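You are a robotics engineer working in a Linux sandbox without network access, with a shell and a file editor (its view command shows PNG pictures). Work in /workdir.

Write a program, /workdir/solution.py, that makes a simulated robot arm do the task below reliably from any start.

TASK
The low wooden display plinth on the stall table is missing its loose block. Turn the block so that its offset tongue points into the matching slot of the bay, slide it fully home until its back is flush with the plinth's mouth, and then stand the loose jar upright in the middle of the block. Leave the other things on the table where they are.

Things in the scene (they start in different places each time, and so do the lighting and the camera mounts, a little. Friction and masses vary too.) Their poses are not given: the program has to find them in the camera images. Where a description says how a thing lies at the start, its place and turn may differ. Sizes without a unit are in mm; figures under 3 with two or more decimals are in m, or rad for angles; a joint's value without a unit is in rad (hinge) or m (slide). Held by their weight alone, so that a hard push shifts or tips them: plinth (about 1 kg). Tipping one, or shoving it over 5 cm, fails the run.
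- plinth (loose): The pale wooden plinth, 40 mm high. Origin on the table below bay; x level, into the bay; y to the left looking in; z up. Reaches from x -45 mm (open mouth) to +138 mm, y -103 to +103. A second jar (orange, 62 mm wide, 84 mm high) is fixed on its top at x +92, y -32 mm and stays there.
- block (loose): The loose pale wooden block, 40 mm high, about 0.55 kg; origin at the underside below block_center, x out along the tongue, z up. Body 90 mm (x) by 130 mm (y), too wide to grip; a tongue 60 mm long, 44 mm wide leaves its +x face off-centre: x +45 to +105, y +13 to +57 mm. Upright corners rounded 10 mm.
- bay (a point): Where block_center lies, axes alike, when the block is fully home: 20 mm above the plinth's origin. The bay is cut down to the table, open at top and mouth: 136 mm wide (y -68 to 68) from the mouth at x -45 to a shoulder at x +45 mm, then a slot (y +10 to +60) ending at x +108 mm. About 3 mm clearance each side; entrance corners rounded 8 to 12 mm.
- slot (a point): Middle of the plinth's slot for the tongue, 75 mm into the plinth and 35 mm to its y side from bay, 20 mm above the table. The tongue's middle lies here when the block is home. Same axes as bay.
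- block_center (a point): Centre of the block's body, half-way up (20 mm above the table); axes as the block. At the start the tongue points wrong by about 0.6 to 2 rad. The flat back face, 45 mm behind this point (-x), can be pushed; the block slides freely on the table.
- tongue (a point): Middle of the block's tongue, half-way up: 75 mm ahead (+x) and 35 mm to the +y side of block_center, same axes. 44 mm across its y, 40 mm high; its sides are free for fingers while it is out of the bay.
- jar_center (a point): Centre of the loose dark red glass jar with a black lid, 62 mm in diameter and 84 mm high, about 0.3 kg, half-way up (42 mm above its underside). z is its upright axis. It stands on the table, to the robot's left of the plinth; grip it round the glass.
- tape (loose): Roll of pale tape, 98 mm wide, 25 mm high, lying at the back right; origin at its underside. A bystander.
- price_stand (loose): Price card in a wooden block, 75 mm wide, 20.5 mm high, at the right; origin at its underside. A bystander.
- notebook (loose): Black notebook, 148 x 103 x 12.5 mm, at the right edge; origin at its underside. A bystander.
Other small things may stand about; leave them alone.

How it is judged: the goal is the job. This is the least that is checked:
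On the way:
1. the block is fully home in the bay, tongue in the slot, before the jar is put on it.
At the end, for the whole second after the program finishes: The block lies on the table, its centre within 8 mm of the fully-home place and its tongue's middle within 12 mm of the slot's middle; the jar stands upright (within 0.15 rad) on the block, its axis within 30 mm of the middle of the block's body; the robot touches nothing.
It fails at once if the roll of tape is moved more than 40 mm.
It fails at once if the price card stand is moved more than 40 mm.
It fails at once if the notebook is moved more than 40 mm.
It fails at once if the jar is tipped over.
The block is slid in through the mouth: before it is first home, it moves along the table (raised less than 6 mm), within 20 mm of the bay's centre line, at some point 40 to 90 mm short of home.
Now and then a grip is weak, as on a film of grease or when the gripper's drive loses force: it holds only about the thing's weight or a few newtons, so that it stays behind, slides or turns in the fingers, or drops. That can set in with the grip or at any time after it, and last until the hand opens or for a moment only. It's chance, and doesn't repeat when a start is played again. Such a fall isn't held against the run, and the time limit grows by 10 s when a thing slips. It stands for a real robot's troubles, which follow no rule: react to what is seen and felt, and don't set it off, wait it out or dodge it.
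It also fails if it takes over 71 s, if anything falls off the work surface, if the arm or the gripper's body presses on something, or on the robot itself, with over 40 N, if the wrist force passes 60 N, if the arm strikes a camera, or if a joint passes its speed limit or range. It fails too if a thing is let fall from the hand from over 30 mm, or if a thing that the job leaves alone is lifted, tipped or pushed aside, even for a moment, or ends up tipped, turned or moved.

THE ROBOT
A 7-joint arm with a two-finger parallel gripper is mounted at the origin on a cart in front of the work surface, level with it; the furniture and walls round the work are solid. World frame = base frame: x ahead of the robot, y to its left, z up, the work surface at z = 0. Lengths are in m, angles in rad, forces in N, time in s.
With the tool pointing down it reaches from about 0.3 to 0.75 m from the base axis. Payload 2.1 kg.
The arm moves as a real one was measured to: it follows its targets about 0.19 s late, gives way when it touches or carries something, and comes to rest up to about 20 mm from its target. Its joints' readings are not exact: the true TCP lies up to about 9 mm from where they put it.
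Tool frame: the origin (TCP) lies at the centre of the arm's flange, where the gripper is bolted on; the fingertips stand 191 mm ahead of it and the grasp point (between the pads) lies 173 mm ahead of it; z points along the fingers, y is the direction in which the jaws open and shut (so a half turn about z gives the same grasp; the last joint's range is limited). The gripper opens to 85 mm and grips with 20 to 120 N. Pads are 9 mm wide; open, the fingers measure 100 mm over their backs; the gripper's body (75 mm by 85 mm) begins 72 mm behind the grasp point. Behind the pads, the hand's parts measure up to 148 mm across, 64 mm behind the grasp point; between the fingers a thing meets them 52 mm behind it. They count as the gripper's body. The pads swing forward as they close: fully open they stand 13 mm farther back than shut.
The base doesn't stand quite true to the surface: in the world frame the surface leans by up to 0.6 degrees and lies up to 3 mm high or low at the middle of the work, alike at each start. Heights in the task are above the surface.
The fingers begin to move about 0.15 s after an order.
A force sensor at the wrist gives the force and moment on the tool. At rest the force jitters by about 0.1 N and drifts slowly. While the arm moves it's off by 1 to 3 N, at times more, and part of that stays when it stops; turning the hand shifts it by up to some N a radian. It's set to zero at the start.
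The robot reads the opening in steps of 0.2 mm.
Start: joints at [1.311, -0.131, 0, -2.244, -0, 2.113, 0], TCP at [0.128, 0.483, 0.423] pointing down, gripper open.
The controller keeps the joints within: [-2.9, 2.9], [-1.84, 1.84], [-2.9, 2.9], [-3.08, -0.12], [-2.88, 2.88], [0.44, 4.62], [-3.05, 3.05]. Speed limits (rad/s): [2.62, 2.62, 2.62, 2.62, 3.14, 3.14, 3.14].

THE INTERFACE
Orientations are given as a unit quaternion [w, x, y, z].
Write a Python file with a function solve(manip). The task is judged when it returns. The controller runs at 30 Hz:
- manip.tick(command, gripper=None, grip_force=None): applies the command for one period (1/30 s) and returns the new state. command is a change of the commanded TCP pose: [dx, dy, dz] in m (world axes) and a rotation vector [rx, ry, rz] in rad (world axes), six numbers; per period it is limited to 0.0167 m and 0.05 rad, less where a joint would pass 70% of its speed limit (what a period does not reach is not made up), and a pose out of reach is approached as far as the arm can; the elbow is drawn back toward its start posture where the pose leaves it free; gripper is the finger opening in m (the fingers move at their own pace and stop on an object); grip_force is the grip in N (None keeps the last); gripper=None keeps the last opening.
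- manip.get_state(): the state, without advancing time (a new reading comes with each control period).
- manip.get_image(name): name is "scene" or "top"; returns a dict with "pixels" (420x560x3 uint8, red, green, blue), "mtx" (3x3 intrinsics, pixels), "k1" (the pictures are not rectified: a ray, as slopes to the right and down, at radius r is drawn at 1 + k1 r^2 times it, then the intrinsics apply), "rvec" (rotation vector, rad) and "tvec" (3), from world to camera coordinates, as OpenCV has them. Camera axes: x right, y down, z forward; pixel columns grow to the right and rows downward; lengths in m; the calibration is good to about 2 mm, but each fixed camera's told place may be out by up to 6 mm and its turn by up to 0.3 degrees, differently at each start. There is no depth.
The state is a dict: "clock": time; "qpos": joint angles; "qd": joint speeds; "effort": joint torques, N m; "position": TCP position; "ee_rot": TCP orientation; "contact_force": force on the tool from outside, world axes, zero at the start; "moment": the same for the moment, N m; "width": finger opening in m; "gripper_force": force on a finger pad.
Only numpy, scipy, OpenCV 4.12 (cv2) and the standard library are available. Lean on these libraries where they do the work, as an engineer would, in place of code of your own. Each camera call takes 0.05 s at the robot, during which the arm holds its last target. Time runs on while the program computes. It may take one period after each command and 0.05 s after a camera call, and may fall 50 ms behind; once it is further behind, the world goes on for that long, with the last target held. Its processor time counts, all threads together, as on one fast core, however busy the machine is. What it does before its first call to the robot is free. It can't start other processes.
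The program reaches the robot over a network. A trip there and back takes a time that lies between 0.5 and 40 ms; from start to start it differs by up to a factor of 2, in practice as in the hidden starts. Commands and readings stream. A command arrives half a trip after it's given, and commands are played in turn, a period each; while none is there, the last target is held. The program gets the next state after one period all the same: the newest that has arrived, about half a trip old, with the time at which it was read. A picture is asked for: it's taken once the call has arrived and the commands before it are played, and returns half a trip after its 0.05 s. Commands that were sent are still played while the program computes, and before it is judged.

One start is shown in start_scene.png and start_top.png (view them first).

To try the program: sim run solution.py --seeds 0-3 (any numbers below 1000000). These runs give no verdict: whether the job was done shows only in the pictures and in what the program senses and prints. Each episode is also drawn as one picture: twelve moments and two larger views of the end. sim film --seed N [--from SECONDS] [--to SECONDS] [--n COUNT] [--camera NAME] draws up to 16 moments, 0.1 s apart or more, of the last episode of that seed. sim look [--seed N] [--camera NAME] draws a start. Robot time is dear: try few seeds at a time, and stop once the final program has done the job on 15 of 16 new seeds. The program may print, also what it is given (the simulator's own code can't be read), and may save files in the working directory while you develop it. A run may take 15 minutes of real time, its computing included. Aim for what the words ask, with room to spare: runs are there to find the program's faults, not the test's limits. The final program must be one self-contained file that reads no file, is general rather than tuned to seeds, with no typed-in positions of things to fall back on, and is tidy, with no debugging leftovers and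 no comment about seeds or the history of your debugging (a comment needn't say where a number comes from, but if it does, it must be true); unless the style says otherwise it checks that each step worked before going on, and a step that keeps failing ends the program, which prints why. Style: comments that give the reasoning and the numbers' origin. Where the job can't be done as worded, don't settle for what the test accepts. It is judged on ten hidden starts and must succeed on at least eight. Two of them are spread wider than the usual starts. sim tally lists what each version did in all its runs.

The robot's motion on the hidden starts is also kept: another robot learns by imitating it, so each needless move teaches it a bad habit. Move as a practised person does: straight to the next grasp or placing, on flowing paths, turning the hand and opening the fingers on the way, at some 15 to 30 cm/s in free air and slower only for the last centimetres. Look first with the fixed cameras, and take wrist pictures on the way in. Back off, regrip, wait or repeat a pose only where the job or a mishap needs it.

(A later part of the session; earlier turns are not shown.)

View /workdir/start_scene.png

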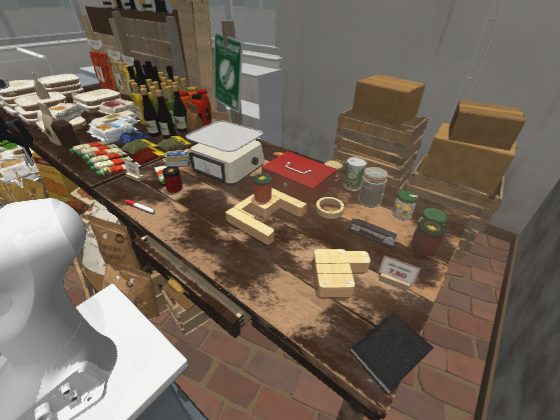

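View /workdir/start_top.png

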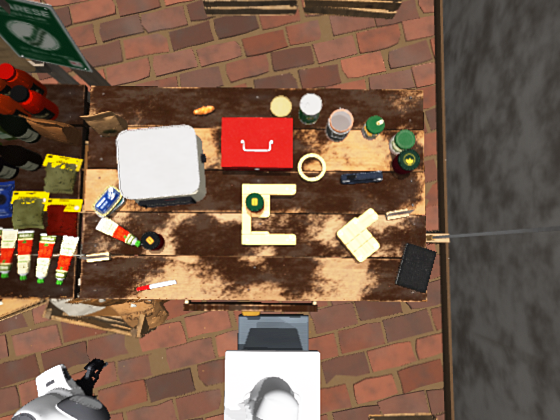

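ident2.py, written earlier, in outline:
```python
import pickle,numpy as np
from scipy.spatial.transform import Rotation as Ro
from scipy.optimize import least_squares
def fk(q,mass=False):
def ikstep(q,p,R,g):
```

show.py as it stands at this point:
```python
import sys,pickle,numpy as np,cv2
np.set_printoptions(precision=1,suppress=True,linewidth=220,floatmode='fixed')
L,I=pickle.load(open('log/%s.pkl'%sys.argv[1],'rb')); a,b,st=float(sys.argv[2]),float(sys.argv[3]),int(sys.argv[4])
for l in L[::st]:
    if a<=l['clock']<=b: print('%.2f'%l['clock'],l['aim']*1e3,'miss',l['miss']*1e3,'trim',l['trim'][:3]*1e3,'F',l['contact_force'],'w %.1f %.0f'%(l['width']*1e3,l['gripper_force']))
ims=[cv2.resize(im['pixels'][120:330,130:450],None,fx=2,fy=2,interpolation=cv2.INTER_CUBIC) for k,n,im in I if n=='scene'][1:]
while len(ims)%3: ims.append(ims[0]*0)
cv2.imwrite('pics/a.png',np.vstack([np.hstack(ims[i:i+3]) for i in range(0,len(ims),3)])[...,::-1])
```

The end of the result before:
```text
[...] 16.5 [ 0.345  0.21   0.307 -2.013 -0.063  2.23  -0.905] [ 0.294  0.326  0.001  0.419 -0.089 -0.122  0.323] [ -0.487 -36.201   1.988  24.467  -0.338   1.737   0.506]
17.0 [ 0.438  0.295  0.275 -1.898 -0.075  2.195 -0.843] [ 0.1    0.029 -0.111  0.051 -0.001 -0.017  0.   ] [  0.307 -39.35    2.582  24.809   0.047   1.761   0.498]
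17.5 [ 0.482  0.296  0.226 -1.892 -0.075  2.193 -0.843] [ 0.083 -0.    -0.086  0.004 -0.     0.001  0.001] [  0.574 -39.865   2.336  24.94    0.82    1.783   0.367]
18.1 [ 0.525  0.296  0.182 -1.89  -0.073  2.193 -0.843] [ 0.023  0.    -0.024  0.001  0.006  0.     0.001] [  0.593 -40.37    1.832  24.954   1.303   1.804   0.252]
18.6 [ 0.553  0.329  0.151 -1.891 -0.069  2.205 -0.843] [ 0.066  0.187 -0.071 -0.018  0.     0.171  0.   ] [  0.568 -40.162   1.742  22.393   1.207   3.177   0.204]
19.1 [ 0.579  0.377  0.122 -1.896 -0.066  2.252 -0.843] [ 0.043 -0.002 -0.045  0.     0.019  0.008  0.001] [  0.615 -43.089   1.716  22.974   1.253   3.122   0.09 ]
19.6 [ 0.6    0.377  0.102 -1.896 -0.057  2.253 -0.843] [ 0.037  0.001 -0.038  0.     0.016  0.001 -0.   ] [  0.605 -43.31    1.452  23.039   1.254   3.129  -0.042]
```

```bash
cd /workdir; sed -i 's/@(Q0-q) if/@((Q0-q)*np.eye(7)[2]) if/; s/for g in(0,.003.*):/for g in(.015,.02,.0225,.025,.0275,.03,.035,.05):/' ident2.py; sed -i '$d' ident2.py; cat >> ident2.py <<'E'
  G=np.eye(6);G[0,4]=-.173;G[1,3]=.173;G[3:]*=.15
  data=[]
  for S,P,R in runs:
    t=np.array([s['clock'] for s in S]);q=np.array([s['qpos'] for s in S]);qc=ik(P,R,g)
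    F=[fk(x,True) for x in q];data.append((t,q,qc,np.array([f[2] for f in F]),np.array([f[3] for f in F])))
  data[1]=tuple(x[:135] for x in data[1])
  # K7 D7 f7 arm7 Kx2 Dx2 delay z
  x0=np.r_[40,30,50,25,35,25,10, 4,6,5,5,3,2,1, .95,1,.6,1.1,.85,.68,.53, [.3]*4,[.1]*3, 400,15,37,2,.06,.002]
  def sim(X):
    X=np.atleast_2d(X);B=len(X);out=[]
    for t,qm,qc,J,M in data:
      q=np.tile(qm[0],(B,1));v=0*q;o=[q]
      tt=t-1/30
      for i in range(1,len(t)):
        Jt=J[i,:3].T@J[i,:3];Jr=J[i,3:].T@J[i,3:];e=np.eye(7)
        K=X[:,:7,None]*e+X[:,28,None,None]*Jt+X[:,29,None,None]*Jr;D=X[:,7:14,None]*e+X[:,30,None,None]*Jt+X[:,31,None,None]*Jr
        n=int(round((t[i]-t[i-1])*150));h=(t[i]-t[i-1])/n;Mm=M[i]+X[:,21:28,None]*e
        for k in range(n):
          ts=t[i-1]+(k+1)*h-X[:,32];c=np.stack([np.interp(ts,t,qc[:,j]) for j in range(7)],1)
          tau=np.einsum('bij,bj->bi',K,c-q)-J[i,2]*X[:,33,None]*1000
          fr=X[:,14:21]/np.sqrt(v*v+.003**2)
          rhs=np.einsum('bij,bj->bi',Mm,v)+h*tau
          for it in range(3):
            v2=np.linalg.solve(Mm+h*(D+fr[:,:,None]*e),rhs[...,None])[...,0];fr=X[:,14:21]/np.sqrt(v2*v2+.003**2)
          v=v2;q=q+h*v
        o.append(q)
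      d=np.array(o).transpose(1,0,2)-qm
      out.append(np.concatenate([np.einsum('ij,njk,bnk->bni',G,J,d),.03*d],2))
    return np.concatenate(out,1)
  def res(u): return np.r_[sim(x0*np.exp(u))[0].ravel()*1e3,u*2]
  def jac(u):
    U=np.vstack([u,u+.02*np.eye(len(u))]);r=sim(x0*np.exp(U)).reshape(len(U),-1)*1e3
    return np.vstack([((r[1:]-r[0])/.02).T,2*np.eye(len(u))])
  print(np.sqrt((sim(x0)[0]**2).mean(0))*1e3)
  f=least_squares(res,0*x0,jac,max_nfev=25);x=x0*np.exp(f.x);print(np.sqrt((sim(x)[0]**2).mean(0))*1e3);print(x[:28].reshape(4,7),x[28:]);np.save('log/plant.npy',np.r_[x,g])
E
time OPENBLAS_NUM_THREADS=1 python3 ident2.py
```

```text
0.015 [np.float64(0.09552705562688057), np.float64(0.06122250235324086)]
0.02 [np.float64(0.0387308772701759), np.float64(0.037060157530537007)]
0.0225 [np.float64(0.018424818370624735), np.float64(0.026982401099903994)]
0.025 [np.float64(0.013119466495282842), np.float64(0.019004906053582637)]
0.0275 [np.float64(0.02578400510214692), np.float64(0.014948974921321561)]
0.03 [np.float64(0.039921073255036306), np.float64(0.016516073700604116)]
0.035 [np.float64(0.06477867298634693), np.float64(0.028186885008188448)]
0.05 [np.float64(0.11583556990818938), np.float64(0.06399933162822159)]
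[3.174 7.533 2.884 0.551 0.577 2.968 0.442 0.422 0.421 0.373 0.273 0.232 0.468]
[1.032 0.78  0.835 0.485 0.381 0.282 0.348 0.131 0.367 0.097 0.189 0.121 0.118]
[[60.289 15.591 75.371 34.383 63.895  7.958  8.91 ]
 [ 9.084  4.279  8.388  7.567  6.233  0.109  0.995]
 [ 1.044  1.077  0.988  1.131  1.686  0.39   0.676]
 [ 0.438  0.035  0.726  0.215  0.126  0.016  0.103]] [390.593  19.353  44.858   3.007   0.079   0.003]

real	0m53.912s
user	0m53.505s
sys	0m0.340s
```

```bash
cd /workdir; cat > tune.py <<'E'
import numpy as np,sys
from ident2 import *
from multiprocessing import Pool
X=np.load('log/plant.npy');e7=np.eye(7)
class Plant:
    def __init__(s,q,fs=1,delay=0):
        s.q=q.copy();s.v=0*q;s.qc=q.copy();s.h=[q.copy()]*6;s.p,s.R,s.J,s.M=fk(q,True);s.cp,s.cR=s.p.copy(),s.R.copy();s.fs=fs;s.d=X[32]+delay
    def tick(s,p,R):
        s.qc=ikstep(s.qc,p,R,.026);s.h=s.h[1:]+[s.qc];J=s.J;H=np.array(s.h)
        Jt=J[:3].T@J[:3];Jr=J[3:].T@J[3:];K=np.diag(X[:7])+X[28]*Jt+X[29]*Jr;D=np.diag(X[7:14])+X[30]*Jt+X[31]*Jr;M=s.M+np.diag(X[21:28]);h=1/120
        for k in range(4):
            u=4+(k+1)/4-s.d*30;i=int(u);c=H[i]+(u-i)*(H[i+1]-H[i])
            rhs=M@s.v+h*(K@(c-s.q)-J[2]*X[33]*1000);v=s.v
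            for it in range(3): v=np.linalg.solve(M+h*(D+np.diag(s.fs*X[14:21]/np.sqrt(v*v+.003**2))),rhs)
            s.v=v;s.q=s.q+h*v
        s.p,s.R,s.J,s.M=fk(s.q,True)
def path(a,W,blend):
    W=np.array(W,float);kn=np.vstack([a,W[:,:4]]);l=np.diff(kn,axis=0)
    T=np.r_[0,np.cumsum(np.maximum(np.linalg.norm(l[:,:3],axis=1)/W[:,4],abs(l[:,3])/1.2))]
    w=np.hanning(round(blend*30)+2)[1:-1];t=np.arange(1-len(w),T[-1]*30+len(w))/30
    return np.stack([np.convolve(np.interp(t,T,c),w/w.sum(),'valid') for c in kn.T],-1)[1:]
def seq(B):
  a=np.array([.128,.483,.25,1.311]);out=[];ends=[]
  for W,b,hold in [([(.6,-.08,.175,-.6,.28),(.66,-.157,.1,-.6,.28),(.66,-.157,.06,-.6,.15),(.66,-.157,.029,-.6,.1)],B,10),
    ([(.63,-.06,.029,.3,.16),(.5,-.04,.029,1.8,.16)],B,8),([(.497,-.016,.029,1.78,.06)],.35,12),
    ([(.497,-.016,.075,1.78,.2),(.555,-.145,.075,1.78,.25),(.555,-.145,.029,1.78,.15),(.53,-.02,.029,1.78,.1),(.523,.01,.029,1.78,.03)],B,6),
    ([(.525,0,.175,1.78,.25),(.5,.38,.175,1.78,.28),(.5,.38,.1,1.78,.2),(.5,.38,.05,1.78,.1)],B,12),
    ([(.5,.38,.115,1.78,.15),(.43,.15,.115,1.78,.22),(.51,.06,.115,1.78,.22),(.51,.06,.1,1.78,.1),(.51,.06,.09,1.78,.025)],B,10)]:
    p=path(a,W,b);a=p[-1];out+=list(p);ends.append(len(out));out+=[a]*hold
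  return np.array(out),ends
Kq=np.array([60,16,75,34,64,8,9.]);Kx=np.repeat([390,19],3);FR=np.array([1.0,1.1,1.0,1.1,1.7,.4,.7]);Dq=np.array([9,4.3,8.4,7.6,6.2,.1,1]);Dx=np.repeat([45,3],3)
def run(c,fs=1,delay=0,B=.5,verbose=False):
    A,ends=seq(B);pl=Plant(Q0,fs,delay);trim=np.zeros(6);miss=np.zeros(6);E=[];n=c['n']
    Ap=np.vstack([A[:1]]*8+[A,A[-1:]]);stepmax=0;prev=None
    for i in range(len(A)):
        a=Ap[i+8];v=(Ap[i+9]-Ap[i+7])*15;ac=(Ap[i+9]-2*a+Ap[i+7])*900
        v6=np.r_[v[:3],0,0,v[3]];a6=np.r_[ac[:3],0,0,ac[3]];J=pl.J.copy()
        trim+=c['ki']*miss/30;cor=trim+c['kp']*miss
        ff=np.zeros(6)
        if c.get('model'):
            qd=np.linalg.solve(np.vstack([J,e7[2]]),np.r_[v6,0]) if 0 else np.linalg.pinv(J)@(v6+c.get('ke',0)*miss)
            N=e7-np.linalg.pinv(J)@J;qn=-.78*N[:,2]*pl.q[2]*c.get('null',1)
            C=J@np.linalg.inv(np.diag(Kq)+J.T@(Kx[:,None]*J))
            ff=C@(c['f']*FR*np.tanh((qd+qn)/c['eps'])+c['d']*(Dq*(qd+qn)+J.T@(Dx*v6)))
        ff=ff+c['v']*v6+c['a']*a6*[1,1,1,1,1,c.get('ay',.3)]
        R=(Ro.from_rotvec(cor[3:]+ff[3:])*Ro.from_euler('z',a[3])*DOWN).as_matrix();R0=(Ro.from_rotvec(cor[3:])*DOWN).as_matrix()
        p=a[:3]+cor[:3]+ff[:3]-R0[:,2]*.173
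        if prev is not None:
            d=p-prev;stepmax=max(stepmax,np.linalg.norm(d));p=prev+d/max(1,np.linalg.norm(d)/.0165)
        prev=p;pl.tick(p,R);due=Ap[i+8-n]
        miss=np.r_[due[:3]-pl.p-pl.R[:,2]*.173,(Ro.from_euler('z',due[3])*DOWN*Ro.from_matrix(pl.R).inv()).as_rotvec()];E.append(miss)
    E=np.array(E)*1e3;w=np.array([1,1,1,.1,.1,.1]);late=E[ends[0]-20:]*w
    endE=np.array([E[k+n+1] for k in ends])
    if verbose: print(c,fs,delay,'\n rms',np.sqrt((late**2).mean(0)).round(1),'max',abs(late).max(0).round(1),'step %.1f'%(stepmax*1e3),'ends',np.linalg.norm(endE[:,:3],axis=1).round(1),abs(endE[:,5]).round(0))
    return np.sqrt((late**2).sum(1).mean())+np.sqrt(((endE*w)**2).sum(1).mean())
def opt(a):
    base,keys=a
    from scipy.optimize import minimize
    f=lambda u:(run({**base,**{k:base[k]*np.exp(x) for k,x in zip(keys,u)}},.85,0)+run({**base,**{k:base[k]*np.exp(x) for k,x in zip(keys,u)}},1.15,.02))/2
    r=minimize(f,np.zeros(len(keys)),method='Nelder-Mead',options=dict(maxfev=90,initial_simplex=np.vstack([np.zeros(len(keys)),.4*np.eye(len(keys))])))
    c={**base,**{k:round(float(base[k]*np.exp(x)),4) for k,x in zip(keys,r.x)}};run(c,verbose=True);print(r.fun,flush=True)
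if __name__=='__main__':
    run(dict(n=6,ki=3,kp=.5,v=0,a=0),verbose=True);run(dict(n=6,ki=1.5,kp=.2,v=0,a=0),verbose=True)
    Pool(4).map(opt,[(dict(n=4,ki=2,kp=.3,v=.1,a=.012),['ki','kp','v','a']),
      (dict(n=4,ki=2,kp=.3,v=.08,a=.012,model=1,f=.9,d=0,eps=.02),['ki','kp','v','a','f','eps']),
      (dict(n=2,ki=2,kp=.3,v=.01,a=.012,model=1,f=.9,d=1,eps=.02),['ki','kp','v','a','f','d','eps']),
      (dict(n=2,ki=2,kp=.3,v=.01,a=.012,model=1,f=.9,d=1,eps=.02,ke=2),['ki','kp','v','a','f','d','eps','ke'])])
E
time OPENBLAS_NUM_THREADS=1 python3 tune.py
```

```text
{'n': 6, 'ki': 3, 'kp': 0.5, 'v': 0, 'a': 0} 1 0 
 rms [3.5 2.3 4.1 0.6 0.8 0.9] max [14.   9.2 16.1  1.8  2.6  3.2] step 10.8 ends [4.1 4.7 1.6 0.8 1.4 3.7] [ 6. 19.  4.  0.  1.  1.]
{'n': 6, 'ki': 1.5, 'kp': 0.2, 'v': 0, 'a': 0} 1 0 
 rms [4.8 2.6 4.2 0.8 1.  1.4] max [16.3  9.5 13.8  2.   2.3  4.5] step 9.9 ends [5.4 5.1 2.  1.9 3.4 0.8] [11. 16. 28.  1.  0.  2.]
{'n': 4, 'ki': 1.8514, 'kp': 1.0363, 'v': 0.1112, 'a': 0.0066} 1 0 
 rms [2.6 2.  2.5 0.5 0.6 0.7] max [ 8.4  7.8 11.4  1.3  2.2  2.6] step 10.2 ends [2.3 1.6 0.6 0.3 2.6 1.4] [7. 5. 7. 0. 1. 1.]
6.309897832616414
{'n': 4, 'ki': 1.2367, 'kp': 0.7793, 'v': 0.0872, 'a': 0.0068, 'model': 1, 'f': 1.1583, 'd': 0, 'eps': 0.0222} 1 0 
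 rms [1.6 1.6 1.6 0.4 0.4 0.4] max [4.8 6.3 6.1 1.4 1.2 2.2] step 13.4 ends [2.  1.8 0.2 1.  1.4 1.3] [3. 3. 1. 2. 1. 1.]
4.554506659226243
{'n': 2, 'ki': 1.1373, 'kp': 0.768, 'v': 0.0104, 'a': 0.0159, 'model': 1, 'f': 0.8657, 'd': 0.9989, 'eps': 0.0073} 1 0 
 rms [0.8 1.  1.3 0.3 0.2 0.2] max [2.4 3.3 4.6 0.9 0.5 0.5] step 17.2 ends [1.9 0.9 0.8 0.1 0.8 0.3] [0. 4. 1. 0. 0. 2.]
3.635005914737153
{'n': 2, 'ki': 1.4027, 'kp': 0.4388, 'v': 0.0092, 'a': 0.0156, 'model': 1, 'f': 0.9618, 'd': 1.0305, 'eps': 0.013, 'ke': 4.6651} 1 0 
 rms [0.7 1.1 1.5 0.2 0.2 0.2] max [2.9 4.2 5.  0.8 0.6 0.9] step 17.4 ends [0.5 0.8 0.9 0.5 0.2 0.4] [0. 6. 2. 0. 1. 0.]
3.216019843228523

real	6m53.982s
user	26m8.789s
sys	0m0.313s
```

```bash
cd /workdir; cat > t2.py <<'E'
from tune import *
def f(c):
    return [round(run(c,fs,d,verbose=(fs==1)),2) for fs,d in((1,0),(.8,0),(1.2,.03))]
b=dict(n=2,ki=1.2,kp=.7,v=.01,a=.015,model=1,f=.87,d=1,eps=.01)
print(Pool(4).map(f,[b,{**b,'v':0,'n':3,'d':.85,'a':.011},{**b,'v':0,'n':3,'d':.85,'a':.011,'ki':2},{**b,'v':0,'n':3,'d':.85,'a':.011,'ki':2,'null':0},{**b,'v':0,'n':3,'d':.85,'a':.011,'ki':2,'ke':1.5,'eps':.015},{**b,'v':0,'ki':2}]))
E
OPENBLAS_NUM_THREADS=1 python3 t2.py
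```

```text
{'n': 3, 'ki': 2, 'kp': 0.7, 'v': 0, 'a': 0.011, 'model': 1, 'f': 0.87, 'd': 0.85, 'eps': 0.01, 'null': 0} 1 0 
 rms [1.1 1.  1.3 0.3 0.2 0.3] max [3.  3.5 4.8 0.8 0.6 1.4] step 13.8 ends [1.5 0.8 1.  0.3 1.2 0.6] [4. 5. 3. 0. 0. 1.]
{'n': 2, 'ki': 1.2, 'kp': 0.7, 'v': 0.01, 'a': 0.015, 'model': 1, 'f': 0.87, 'd': 1, 'eps': 0.01} 1 0 
 rms [0.8 0.9 1.3 0.3 0.2 0.2] max [2.2 2.8 4.8 0.9 0.6 0.5] step 16.8 ends [2.  1.1 0.8 0.2 0.8 0.3] [0. 4. 0. 0. 0. 2.]
{'n': 3, 'ki': 1.2, 'kp': 0.7, 'v': 0, 'a': 0.011, 'model': 1, 'f': 0.87, 'd': 0.85, 'eps': 0.01} 1 0 
 rms [1.1 1.  1.2 0.3 0.2 0.3] max [3.  4.2 4.9 0.9 0.6 1.2] step 13.8 ends [1.8 0.6 0.5 0.3 1.  0.7] [0. 4. 3. 0. 0. 1.]
{'n': 2, 'ki': 2, 'kp': 0.7, 'v': 0, 'a': 0.015, 'model': 1, 'f': 0.87, 'd': 1, 'eps': 0.01} 1 0 
 rms [0.9 0.9 1.3 0.3 0.2 0.2] max [2.4 3.1 4.3 0.8 0.7 0.7] step 16.5 ends [1.7 0.9 0.7 0.5 1.3 0.4] [1. 2. 2. 0. 1. 0.]
{'n': 3, 'ki': 2, 'kp': 0.7, 'v': 0, 'a': 0.011, 'model': 1, 'f': 0.87, 'd': 0.85, 'eps': 0.01} 1 0 
 rms [1.1 1.  1.3 0.3 0.2 0.3] max [2.9 4.1 4.7 0.8 0.8 1.2] step 13.6 ends [1.2 0.6 0.6 0.3 1.3 0.6] [1. 3. 4. 1. 0. 0.]
{'n': 3, 'ki': 2, 'kp': 0.7, 'v': 0, 'a': 0.011, 'model': 1, 'f': 0.87, 'd': 0.85, 'eps': 0.015, 'ke': 1.5} 1 0 
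 rms [1.  1.  1.3 0.2 0.2 0.2] max [2.8 4.2 4.7 0.7 0.7 1.2] step 12.8 ends [1.2 0.6 0.4 0.3 1.3 0.8] [1. 3. 4. 1. 0. 0.]
[[np.float64(2.87), np.float64(2.9), np.float64(6.19)], [np.float64(2.97), np.float64(2.75), np.float64(5.68)], [np.float64(2.91), np.float64(2.72), np.float64(5.68)], [np.float64(3.04), np.float64(2.8), np.float64(5.86)], [np.float64(2.85), np.float64(2.67), np.float64(5.44)], [np.float64(2.9), np.float64(2.72), np.float64(7.17)]]
```

```bash
cd /workdir; mkdir -p looks; time (for s in $(seq 100 159); do f=$(sim look --seed $s --camera top | sed 's/picture: //'); mv $f looks/$s.png; done); cat > tl.py <<'E'
import pickle,glob
exec(open('dev.py').read())
d=pickle.load(open('data/p000.pkl','rb'))['top'];ims=[]
for f in sorted(glob.glob('looks/*.png')):
    top=View({**d,'pixels':cv2.imread(f)[...,::-1]})
    p=search_table(top,PLINTH); b=search_table(top,BLOCK,COARSE.mask(place(p,PLINTH.corners),0.003))
    (p,s1),(b,s2)=[fit_part(top,o,search_near(top,o,q,.012,.08)) for o,q in((PLINTH,p),(BLOCK,b))]
    c=find_clutter(top,p,b,np.zeros(2));cd=FINE.distance_field(c)
    cl=[cd(place(compose(p,np.r_[x,0,0]),BLOCK_HULL)).min() for x in(-.16,-.135,-.11,-.09)]
    pd=FINE.distance_field(FINE.mask(place(p,PLINTH_CORNERS)))
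    P=plan_slide(b,compose(p,LINE_UP),cd,pd); pts=place(P[:,None],BLOCK_HULL)
    print(f,p.round(2),b.round(2),'%.2f %.2f'%(s1,s2),(np.array(cl)*1e3).round(),'start %.0f path %.0f %.0f'%(cd(pts[0]).min()*1e3,cd(pts).min()*1e3,pd(pts).min()*1e3))
    a=np.moveaxis(top.colours(FINE.xy,.02),0,-1).copy(); a[c]=a[c]*.5+(0,0,128); a=a.clip(0,255).astype(np.uint8)
    for q in P[::8]: cv2.polylines(a,[(FINE.index(place(q,BLOCK_CORNERS))[:,::-1]).astype(np.int32)],True,(0,255,0))
    ims.append(a[30:210,50:410][::-1,::-1])
cv2.imwrite('pics/a.png',np.vstack([np.hstack(ims[i:i+5]) for i in range(0,60,5)])[...,::-1])
E
python3 tl.py
```

View /workdir/pics/a.png

```text
looks/100.png [0.56 0.05 1.54] [ 0.56 -0.16 -2.6 ] 0.97 1.00 [78. 78. 78. 80.] start 93 path 68 20
looks/101.png [0.61 0.01 1.53] [ 0.47 -0.2   0.21] 0.79 0.97 [49. 49. 49. 50.] start 75 path 49 18
looks/102.png [0.51 0.08 1.72] [ 0.6 -0.2 -1.6] 0.91 1.00 [130. 122. 119. 118.] start 96 path 95 19
looks/103.png [0.46 0.12 1.36] [ 0.59 -0.13 -2.03] 0.97 1.00 [84. 89. 94. 99.] start 52 path 52 20
looks/104.png [0.51 0.13 1.76] [ 0.56 -0.33 -0.45] 0.99 1.00 [112. 112. 112. 112.] start 36 path 36 19
looks/105.png [0.51 0.04 1.58] [ 0.58 -0.29  1.25] 0.93 1.00 [114. 126. 137. 141.] start 69 path 69 21
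looks/106.png [0.53 0.05 1.72] [ 0.57 -0.15  2.56] 0.95 1.00 [116. 117. 114. 104.] start 102 path 101 20
looks/107.png [ 0.58 -0.02  1.39] [ 0.49 -0.23 -2.4 ] 0.99 1.00 [86. 77. 73. 71.] start 64 path 64 21
looks/108.png [ 0.57 -0.03  1.58] [ 0.61 -0.18 -0.04] 0.99 1.00 [138. 143. 148. 149.] start 74 path 74 19
looks/109.png [0.46 0.   1.62] [ 0.49 -0.33  0.21] 0.95 0.99 [ 98. 100. 104. 111.] start 36 path 36 20
looks/110.png [0.57 0.07 1.61] [ 0.57 -0.24 -0.07] 0.97 0.93 [59. 59. 61. 66.] start 47 path 47 21
looks/111.png [0.48 0.09 1.51] [ 0.63 -0.35  2.54] 0.99 0.86 [118. 119. 121. 122.] start 48 path 48 20
looks/112.png [0.54 0.15 2.07] [ 0.5  -0.31  2.15] 0.93 1.00 [-1. -3.  1. 14.] start 62 path -1 18
looks/113.png [ 0.49 -0.05  1.28] [ 0.63 -0.23  3.04] 0.82 0.96 [39. 45. 46. 53.] start 62 path 39 20
looks/114.png [0.47 0.06 1.68] [ 0.5  -0.32 -0.02] 1.00 1.00 [103. 114. 110. 108.] start 38 path 38 20
looks/115.png [0.5  0.03 1.59] [ 0.57 -0.31 -2.68] 0.99 1.00 [120. 120. 122. 126.] start 37 path 37 19
looks/116.png [0.49 0.05 1.82] [ 0.46 -0.2   2.28] 0.99 1.00 [135. 143. 142. 135.] start 41 path 41 19
looks/117.png [ 0.51 -0.06  1.49] [ 0.47 -0.27 -1.54] 0.88 1.00 [100. 108. 108. 109.] start 29 path 29 18
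looks/118.png [0.58 0.01 1.58] [ 0.61 -0.24 -2.85] 0.85 0.98 [69. 69. 69. 69.] start 79 path 59 20
looks/119.png [0.53 0.09 1.56] [ 0.52 -0.26  0.81] 0.98 1.00 [136. 120. 105.  98.] start 66 path 66 19
looks/120.png [ 0.51 -0.04  1.26] [ 0.54 -0.25 -1.28] 0.99 0.99 [54. 56. 65. 74.] start 50 path 50 18
looks/121.png [0.47 0.12 1.43] [ 0.45 -0.11 -1.69] 0.88 1.00 [80. 83. 80. 80.] start 63 path 63 18
looks/122.png [0.54 0.07 1.43] [ 0.56 -0.23 -1.24] 0.96 1.00 [120. 138. 149. 155.] start 91 path 91 19
looks/123.png [0.52 0.09 1.29] [ 0.62 -0.13 -1.21] 0.96 1.00 [ 95. 106. 111. 114.] start 40 path 40 19
looks/124.png [0.57 0.01 1.32] [ 0.62 -0.24  2.6 ] 0.98 1.00 [127. 123. 120. 119.] start 48 path 48 20
looks/125.png [ 0.5  -0.02  1.21] [ 0.61 -0.19 -1.52] 0.99 1.00 [24. 35. 42. 49.] start 28 path 24 17
looks/126.png [0.56 0.07 1.77] [ 0.57 -0.12  2.84] 0.99 1.00 [ 82.  91. 100. 108.] start 124 path 82 21
looks/127.png [0.54 0.04 1.56] [ 0.56 -0.16  2.73] 1.00 1.00 [135. 143. 128. 116.] start 104 path 104 19
looks/128.png [0.49 0.18 1.8 ] [ 0.72 -0.16  2.03] 0.98 1.00 [118. 118. 119. 120.] start 29 path 29 20
looks/129.png [ 0.54 -0.02  1.58] [ 0.64 -0.28  0.62] 1.00 1.00 [102.  97.  93.  92.] start 58 path 58 19
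looks/130.png [0.65 0.05 1.55] [ 0.53 -0.25  1.38] 0.99 1.00 [75. 75. 78. 82.] start 110 path 75 19
looks/131.png [0.57 0.08 1.24] [ 0.59 -0.33  2.62] 0.86 1.00 [137. 148. 148. 148.] start 29 path 29 19
looks/132.png [0.6  0.11 1.27] [ 0.48 -0.2  -1.65] 0.99 1.00 [163. 160. 153. 148.] start 78 path 78 19
looks/133.png [ 0.53 -0.03  1.6 ] [ 0.53 -0.31  2.16] 0.97 1.00 [127. 123. 119. 118.] start 23 path 23 19
looks/134.png [0.47 0.08 1.56] [ 0.47 -0.15 -1.42] 1.00 1.00 [114. 119. 119. 119.] start 99 path 89 20
looks/135.png [0.54 0.03 1.31] [ 0.63 -0.3   0.42] 0.71 0.97 [ 97. 112. 126. 135.] start 29 path 29 20
looks/136.png [0.59 0.08 1.21] [ 0.57 -0.28  0.49] 0.89 1.00 [124. 120. 119. 119.] start 68 path 68 21
looks/137.png [0.6  0.07 1.87] [ 0.55 -0.16  1.85] 1.00 1.00 [35. 43. 55. 67.] start 135 path 35 20
looks/138.png [0.54 0.07 1.96] [ 0.56 -0.25  1.91] 0.99 0.99 [18. 39. 62. 81.] start 78 path 18 16
looks/139.png [0.51 0.02 0.88] [ 0.52 -0.23 -0.49] 0.99 1.00 [53. 68. 83. 95.] start 95 path 53 21
looks/140.png [0.49 0.08 1.79] [ 0.59 -0.2   0.38] 0.99 1.00 [109. 112. 119. 127.] start 44 path 44 21
looks/141.png [0.45 0.05 1.24] [ 0.56 -0.15  0.34] 1.00 1.00 [43. 56. 69. 80.] start 67 path 43 18
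looks/142.png [0.52 0.08 1.54] [ 0.5  -0.05 -1.98] 1.00 0.99 [122. 123. 118. 106.] start 136 path 102 20
looks/143.png [0.54 0.07 1.3 ] [ 0.52 -0.3   2.97] 0.74 0.99 [105. 118. 124. 130.] start 38 path 38 19
looks/144.png [0.55 0.02 1.4 ] [ 0.49 -0.19  2.  ] 0.98 1.00 [121. 119. 118. 118.] start 74 path 74 21
looks/145.png [0.59 0.17 2.03] [ 0.66 -0.16  2.06] 0.99 0.99 [3. 3. 2. 9.] start 29 path 3 18
looks/146.png [ 0.51 -0.02  1.27] [ 0.57 -0.28  2.03] 0.74 0.97 [47. 57. 72. 88.] start 75 path 47 18
looks/147.png [0.45 0.08 1.34] [ 0.6  -0.12 -2.36] 0.99 1.00 [55. 66. 72. 79.] start 80 path 55 20
looks/148.png [0.53 0.1  1.57] [ 0.7  -0.2  -2.56] 0.76 1.00 [119. 111. 106. 103.] start 39 path 39 19
looks/149.png [0.56 0.05 1.45] [ 0.44 -0.17 -0.36] 0.98 1.00 [39. 39. 40. 46.] start 88 path 39 20
looks/150.png [0.53 0.15 1.64] [ 0.52 -0.13 -2.27] 1.00 1.00 [81. 77. 77. 77.] start 153 path 81 19
looks/151.png [ 0.58 -0.03  1.68] [ 0.64 -0.28 -2.86] 0.96 0.99 [ 73.  81.  96. 110.] start 65 path 56 19
looks/152.png [ 0.53 -0.    1.43] [ 0.49 -0.21 -1.5 ] 1.00 1.00 [113. 119. 128. 134.] start 90 path 85 20
looks/153.png [0.5  0.15 1.84] [ 0.46 -0.23  0.96] 1.00 1.00 [91. 92. 91. 92.] start 70 path 70 19
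looks/154.png [0.49 0.17 1.24] [ 0.46 -0.19 -0.06] 0.99 0.98 [76. 81. 93. 99.] start 88 path 76 20
looks/155.png [0.65 0.06 1.89] [ 0.42 -0.11 -0.42] 1.00 1.00 [-8. -6. -7.  1.] start 40 path -8 13
looks/156.png [0.56 0.15 2.05] [ 0.48 -0.3   1.41] 0.86 0.92 [-9. -9. -8. -7.] start 68 path -9 21
looks/157.png [0.6  0.05 1.51] [ 0.52 -0.17  2.39] 1.00 1.00 [12. 12. 12. 12.] start 88 path 12 18
looks/158.png [0.52 0.1  1.66] [ 0.66 -0.14  2.09] 0.97 0.99 [121. 108. 100.  97.] start 36 path 36 19
looks/159.png [0.61 0.06 1.66] [ 0.59 -0.23 -2.02] 0.81 1.00 [-6.  1. 16. 32.] start 71 path -6 17

real	5m30.952s
user	0m3.160s
sys	0m1.359s
```

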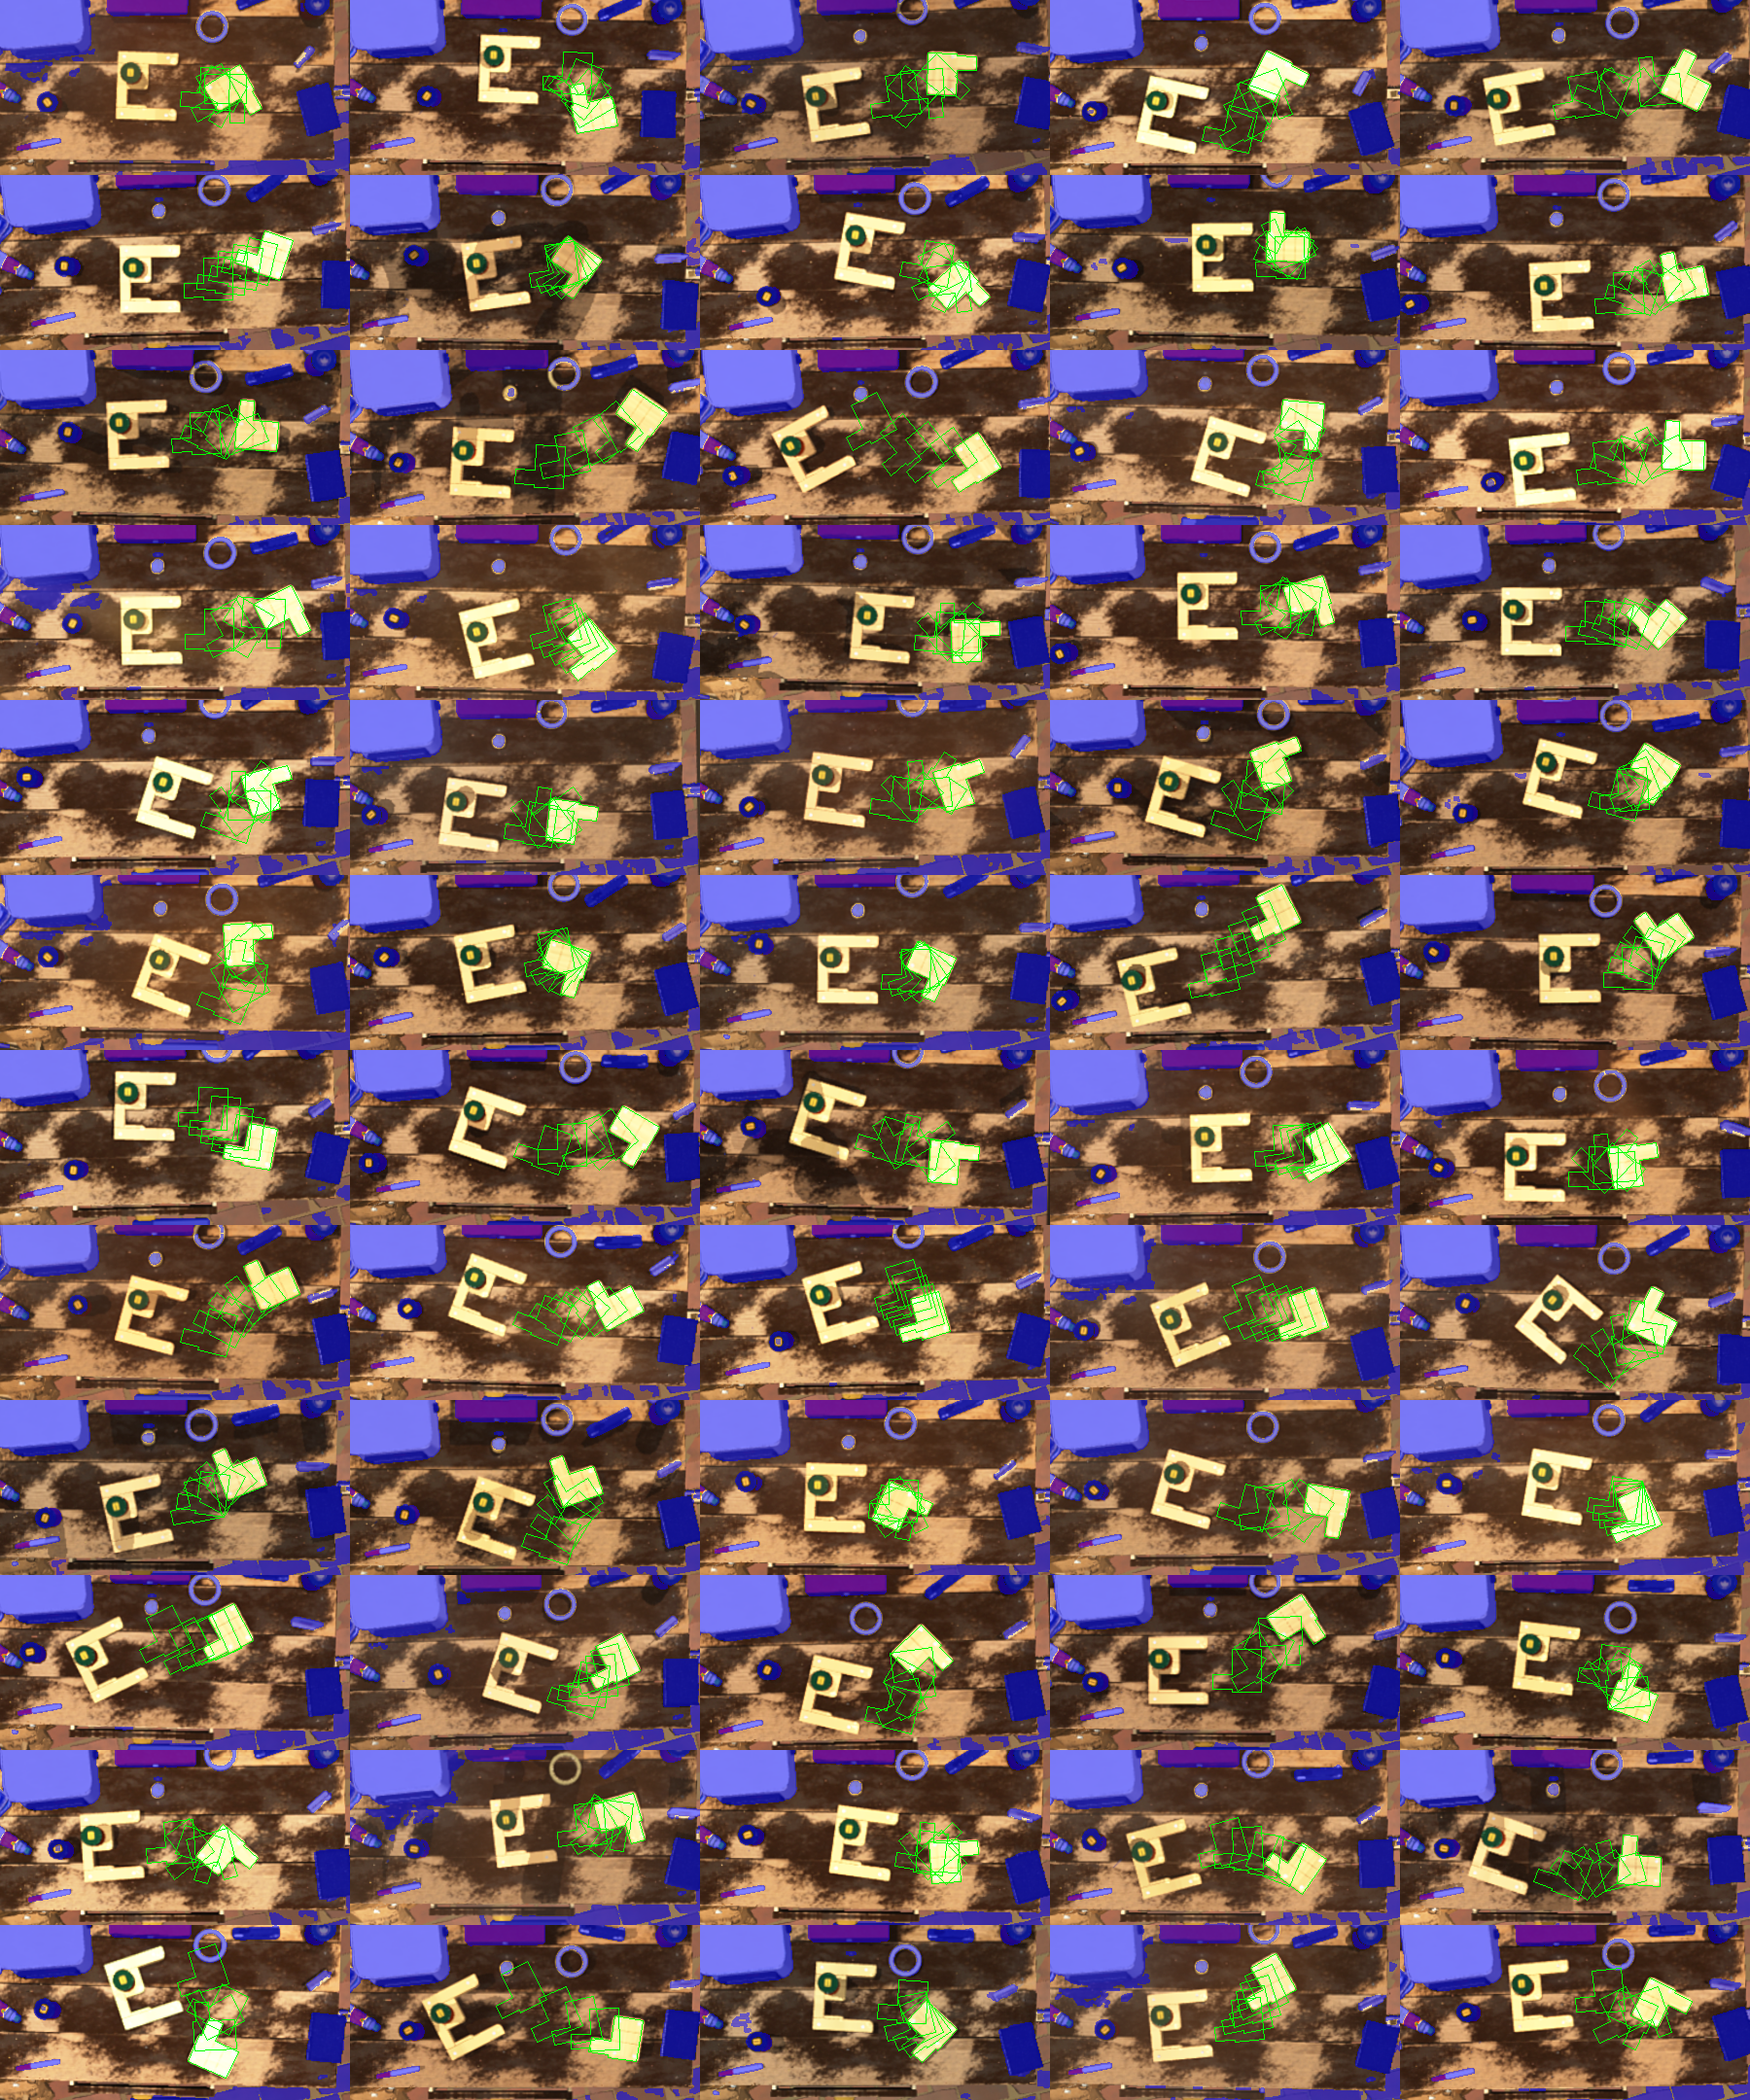

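```bash
cd /workdir; cat > te.py <<'E'
import pickle,glob
exec(open('dev.py').read())
def rounded(C,rad):
    out=[]
    for a,b,c,r in zip(np.roll(C,1,0),C,np.roll(C,-1,0),rad):
        u=(a-b)/np.linalg.norm(a-b);v=(c-b)/np.linalg.norm(c-b)
        o=b+r*(u+v);out+=[o-r*(v*np.cos(t)+u*np.sin(t)) for t in np.linspace(0,np.pi/2,7)]
    return np.array(out)
B=rounded(BLOCK_CORNERS*1e3,[10,10,0,10,10,0,8,10]);P=rounded(PLINTH_CORNERS*1e3,[0,0,0,0,8,0,8,0,0,8,0,8])
Bd=np.vstack([np.linspace(a,b,int(np.linalg.norm(a-b)/2)+1) for a,b in zip(B,np.roll(B,-1,0))])
def clr(p): return -max(cv2.pointPolygonTest(P.astype(np.float32),tuple(map(float,q)),True) for q in place(np.array(p,float),Bd))
if 1:
  for x in (-160,-145,-130,-115,-100,-90,-80,-70,-60,-50,-40):
    r=[]
    for th in (0,-.05,-.1,-.15,-.2,-.3):
        ys=np.arange(-4,40,1.);c=np.array([clr((x,y,th)) for y in ys]);ok=ys[c>1]
        r.append('%.2f:[%s]'%(th,'%d %d'%(ok[0],ok[-1]) if len(ok) else ''))
    print(x,*r)
d=pickle.load(open('data/p000.pkl','rb'))['top'];ims=[]
for f in (112,145,155,156,159,157,138,151):
    top=View({**d,'pixels':cv2.imread(f'looks/{f}.png')[...,::-1]})
    p=search_table(top,PLINTH);p,_=fit_part(top,PLINTH,search_near(top,PLINTH,p,.012,.08))
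    g=np.stack(np.meshgrid(np.arange(-.28,.02,.0007),np.arange(-.2,.12,.0007)),-1)
    a=np.moveaxis(top.colours(place(p,g),.03),0,-1).clip(0,255).astype(np.uint8).copy()
    for q in ((-135,0,0),(-90,0,0)): cv2.polylines(a,[((place(np.array(q,float),B)+[280,200])/.7).astype(np.int32)],True,(0,255,0))
    ims.append(a)
    if f==151:
        r,g_,b=top.colours(FINE.xy,.02);print(np.stack([r,g_,b],-1)[185:200,170:200:3].round()[::3])
cv2.imwrite('pics/a.png',np.vstack([np.hstack(ims[:4]),np.hstack(ims[4:])])[...,::-1])
E
python3 te.py
```

View /workdir/pics/a.png

```text
-160 0.00:[-4 39] -0.05:[-4 39] -0.10:[-4 39] -0.15:[-4 39] -0.20:[-4 39] -0.30:[-4 39]
-145 0.00:[-4 15] -0.05:[-4 18] -0.10:[-4 22] -0.15:[-4 26] -0.20:[-4 30] -0.30:[-4 39]
-130 0.00:[-4 9] -0.05:[-4 14] -0.10:[-4 19] -0.15:[-4 23] -0.20:[-4 27] -0.30:[-4 35]
-115 0.00:[-4 9] -0.05:[-4 13] -0.10:[-4 17] -0.15:[-4 21] -0.20:[-4 24] -0.30:[-4 31]
-100 0.00:[-4 9] -0.05:[-4 13] -0.10:[-4 16] -0.15:[-4 18] -0.20:[-4 20] -0.30:[-4 19]
-90 0.00:[-4 9] -0.05:[-4 10] -0.10:[-4 9] -0.15:[-4 10] -0.20:[-4 11] -0.30:[-4 14]
-80 0.00:[-3 3] -0.05:[-3 4] -0.10:[-4 6] -0.15:[-4 7] -0.20:[-4 9] -0.30:[-4 11]
-70 0.00:[-1 1] -0.05:[0 3] -0.10:[1 5] -0.15:[2 6] -0.20:[2 7] -0.30:[-2 8]
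-60 0.00:[-1 1] -0.05:[0 3] -0.10:[2 4] -0.15:[] -0.20:[] -0.30:[]
-50 0.00:[-1 1] -0.05:[2 2] -0.10:[] -0.15:[] -0.20:[] -0.30:[]
-40 0.00:[-1 1] -0.05:[] -0.10:[] -0.15:[] -0.20:[] -0.30:[]
[[[ 74.  45.  29.]
  [135. 114.  74.]
  [179. 154. 104.]
  [ 63.  42.  31.]
  [ 65.  44.  31.]
  [ 60.  40.  28.]
  [ 58.  39.  26.]
  [ 61.  41.  29.]
  [ 62.  41.  28.]
  [ 51.  32.  23.]]

 [[ 65.  41.  26.]
  [178. 156. 105.]
  [137. 112.  78.]
  [ 58.  38.  25.]
  [ 61.  41.  29.]
  [ 59.  39.  27.]
  [ 58.  38.  26.]
  [ 58.  39.  27.]
  [ 58.  39.  26.]
  [ 56.  36.  26.]]

 [[ 72.  49.  35.]
  [180. 158. 106.]
  [117.  92.  65.]
  [ 59.  39.  28.]
  [ 59.  40.  27.]
  [ 57.  37.  24.]
  [ 57.  38.  25.]
  [ 56.  36.  24.]
  [ 57.  36.  24.]
  [ 56.  37.  26.]]

 [[ 71.  48.  36.]
  [179. 158. 104.]
  [157. 130.  91.]
  [ 63.  43.  31.]
  [ 60.  41.  29.]
  [ 61.  40.  28.]
  [ 61.  40.  28.]
  [ 60.  39.  27.]
  [ 58.  39.  27.]
  [ 57.  37.  27.]]

 [[ 69.  49.  38.]
  [124. 104.  71.]
  [191. 166. 112.]
  [ 95.  72.  54.]
  [ 71.  51.  38.]
  [ 73.  53.  39.]
  [ 83.  59.  41.]
  [ 76.  52.  36.]
  [ 76.  53.  37.]
  [ 83.  58.  41.]]]
```

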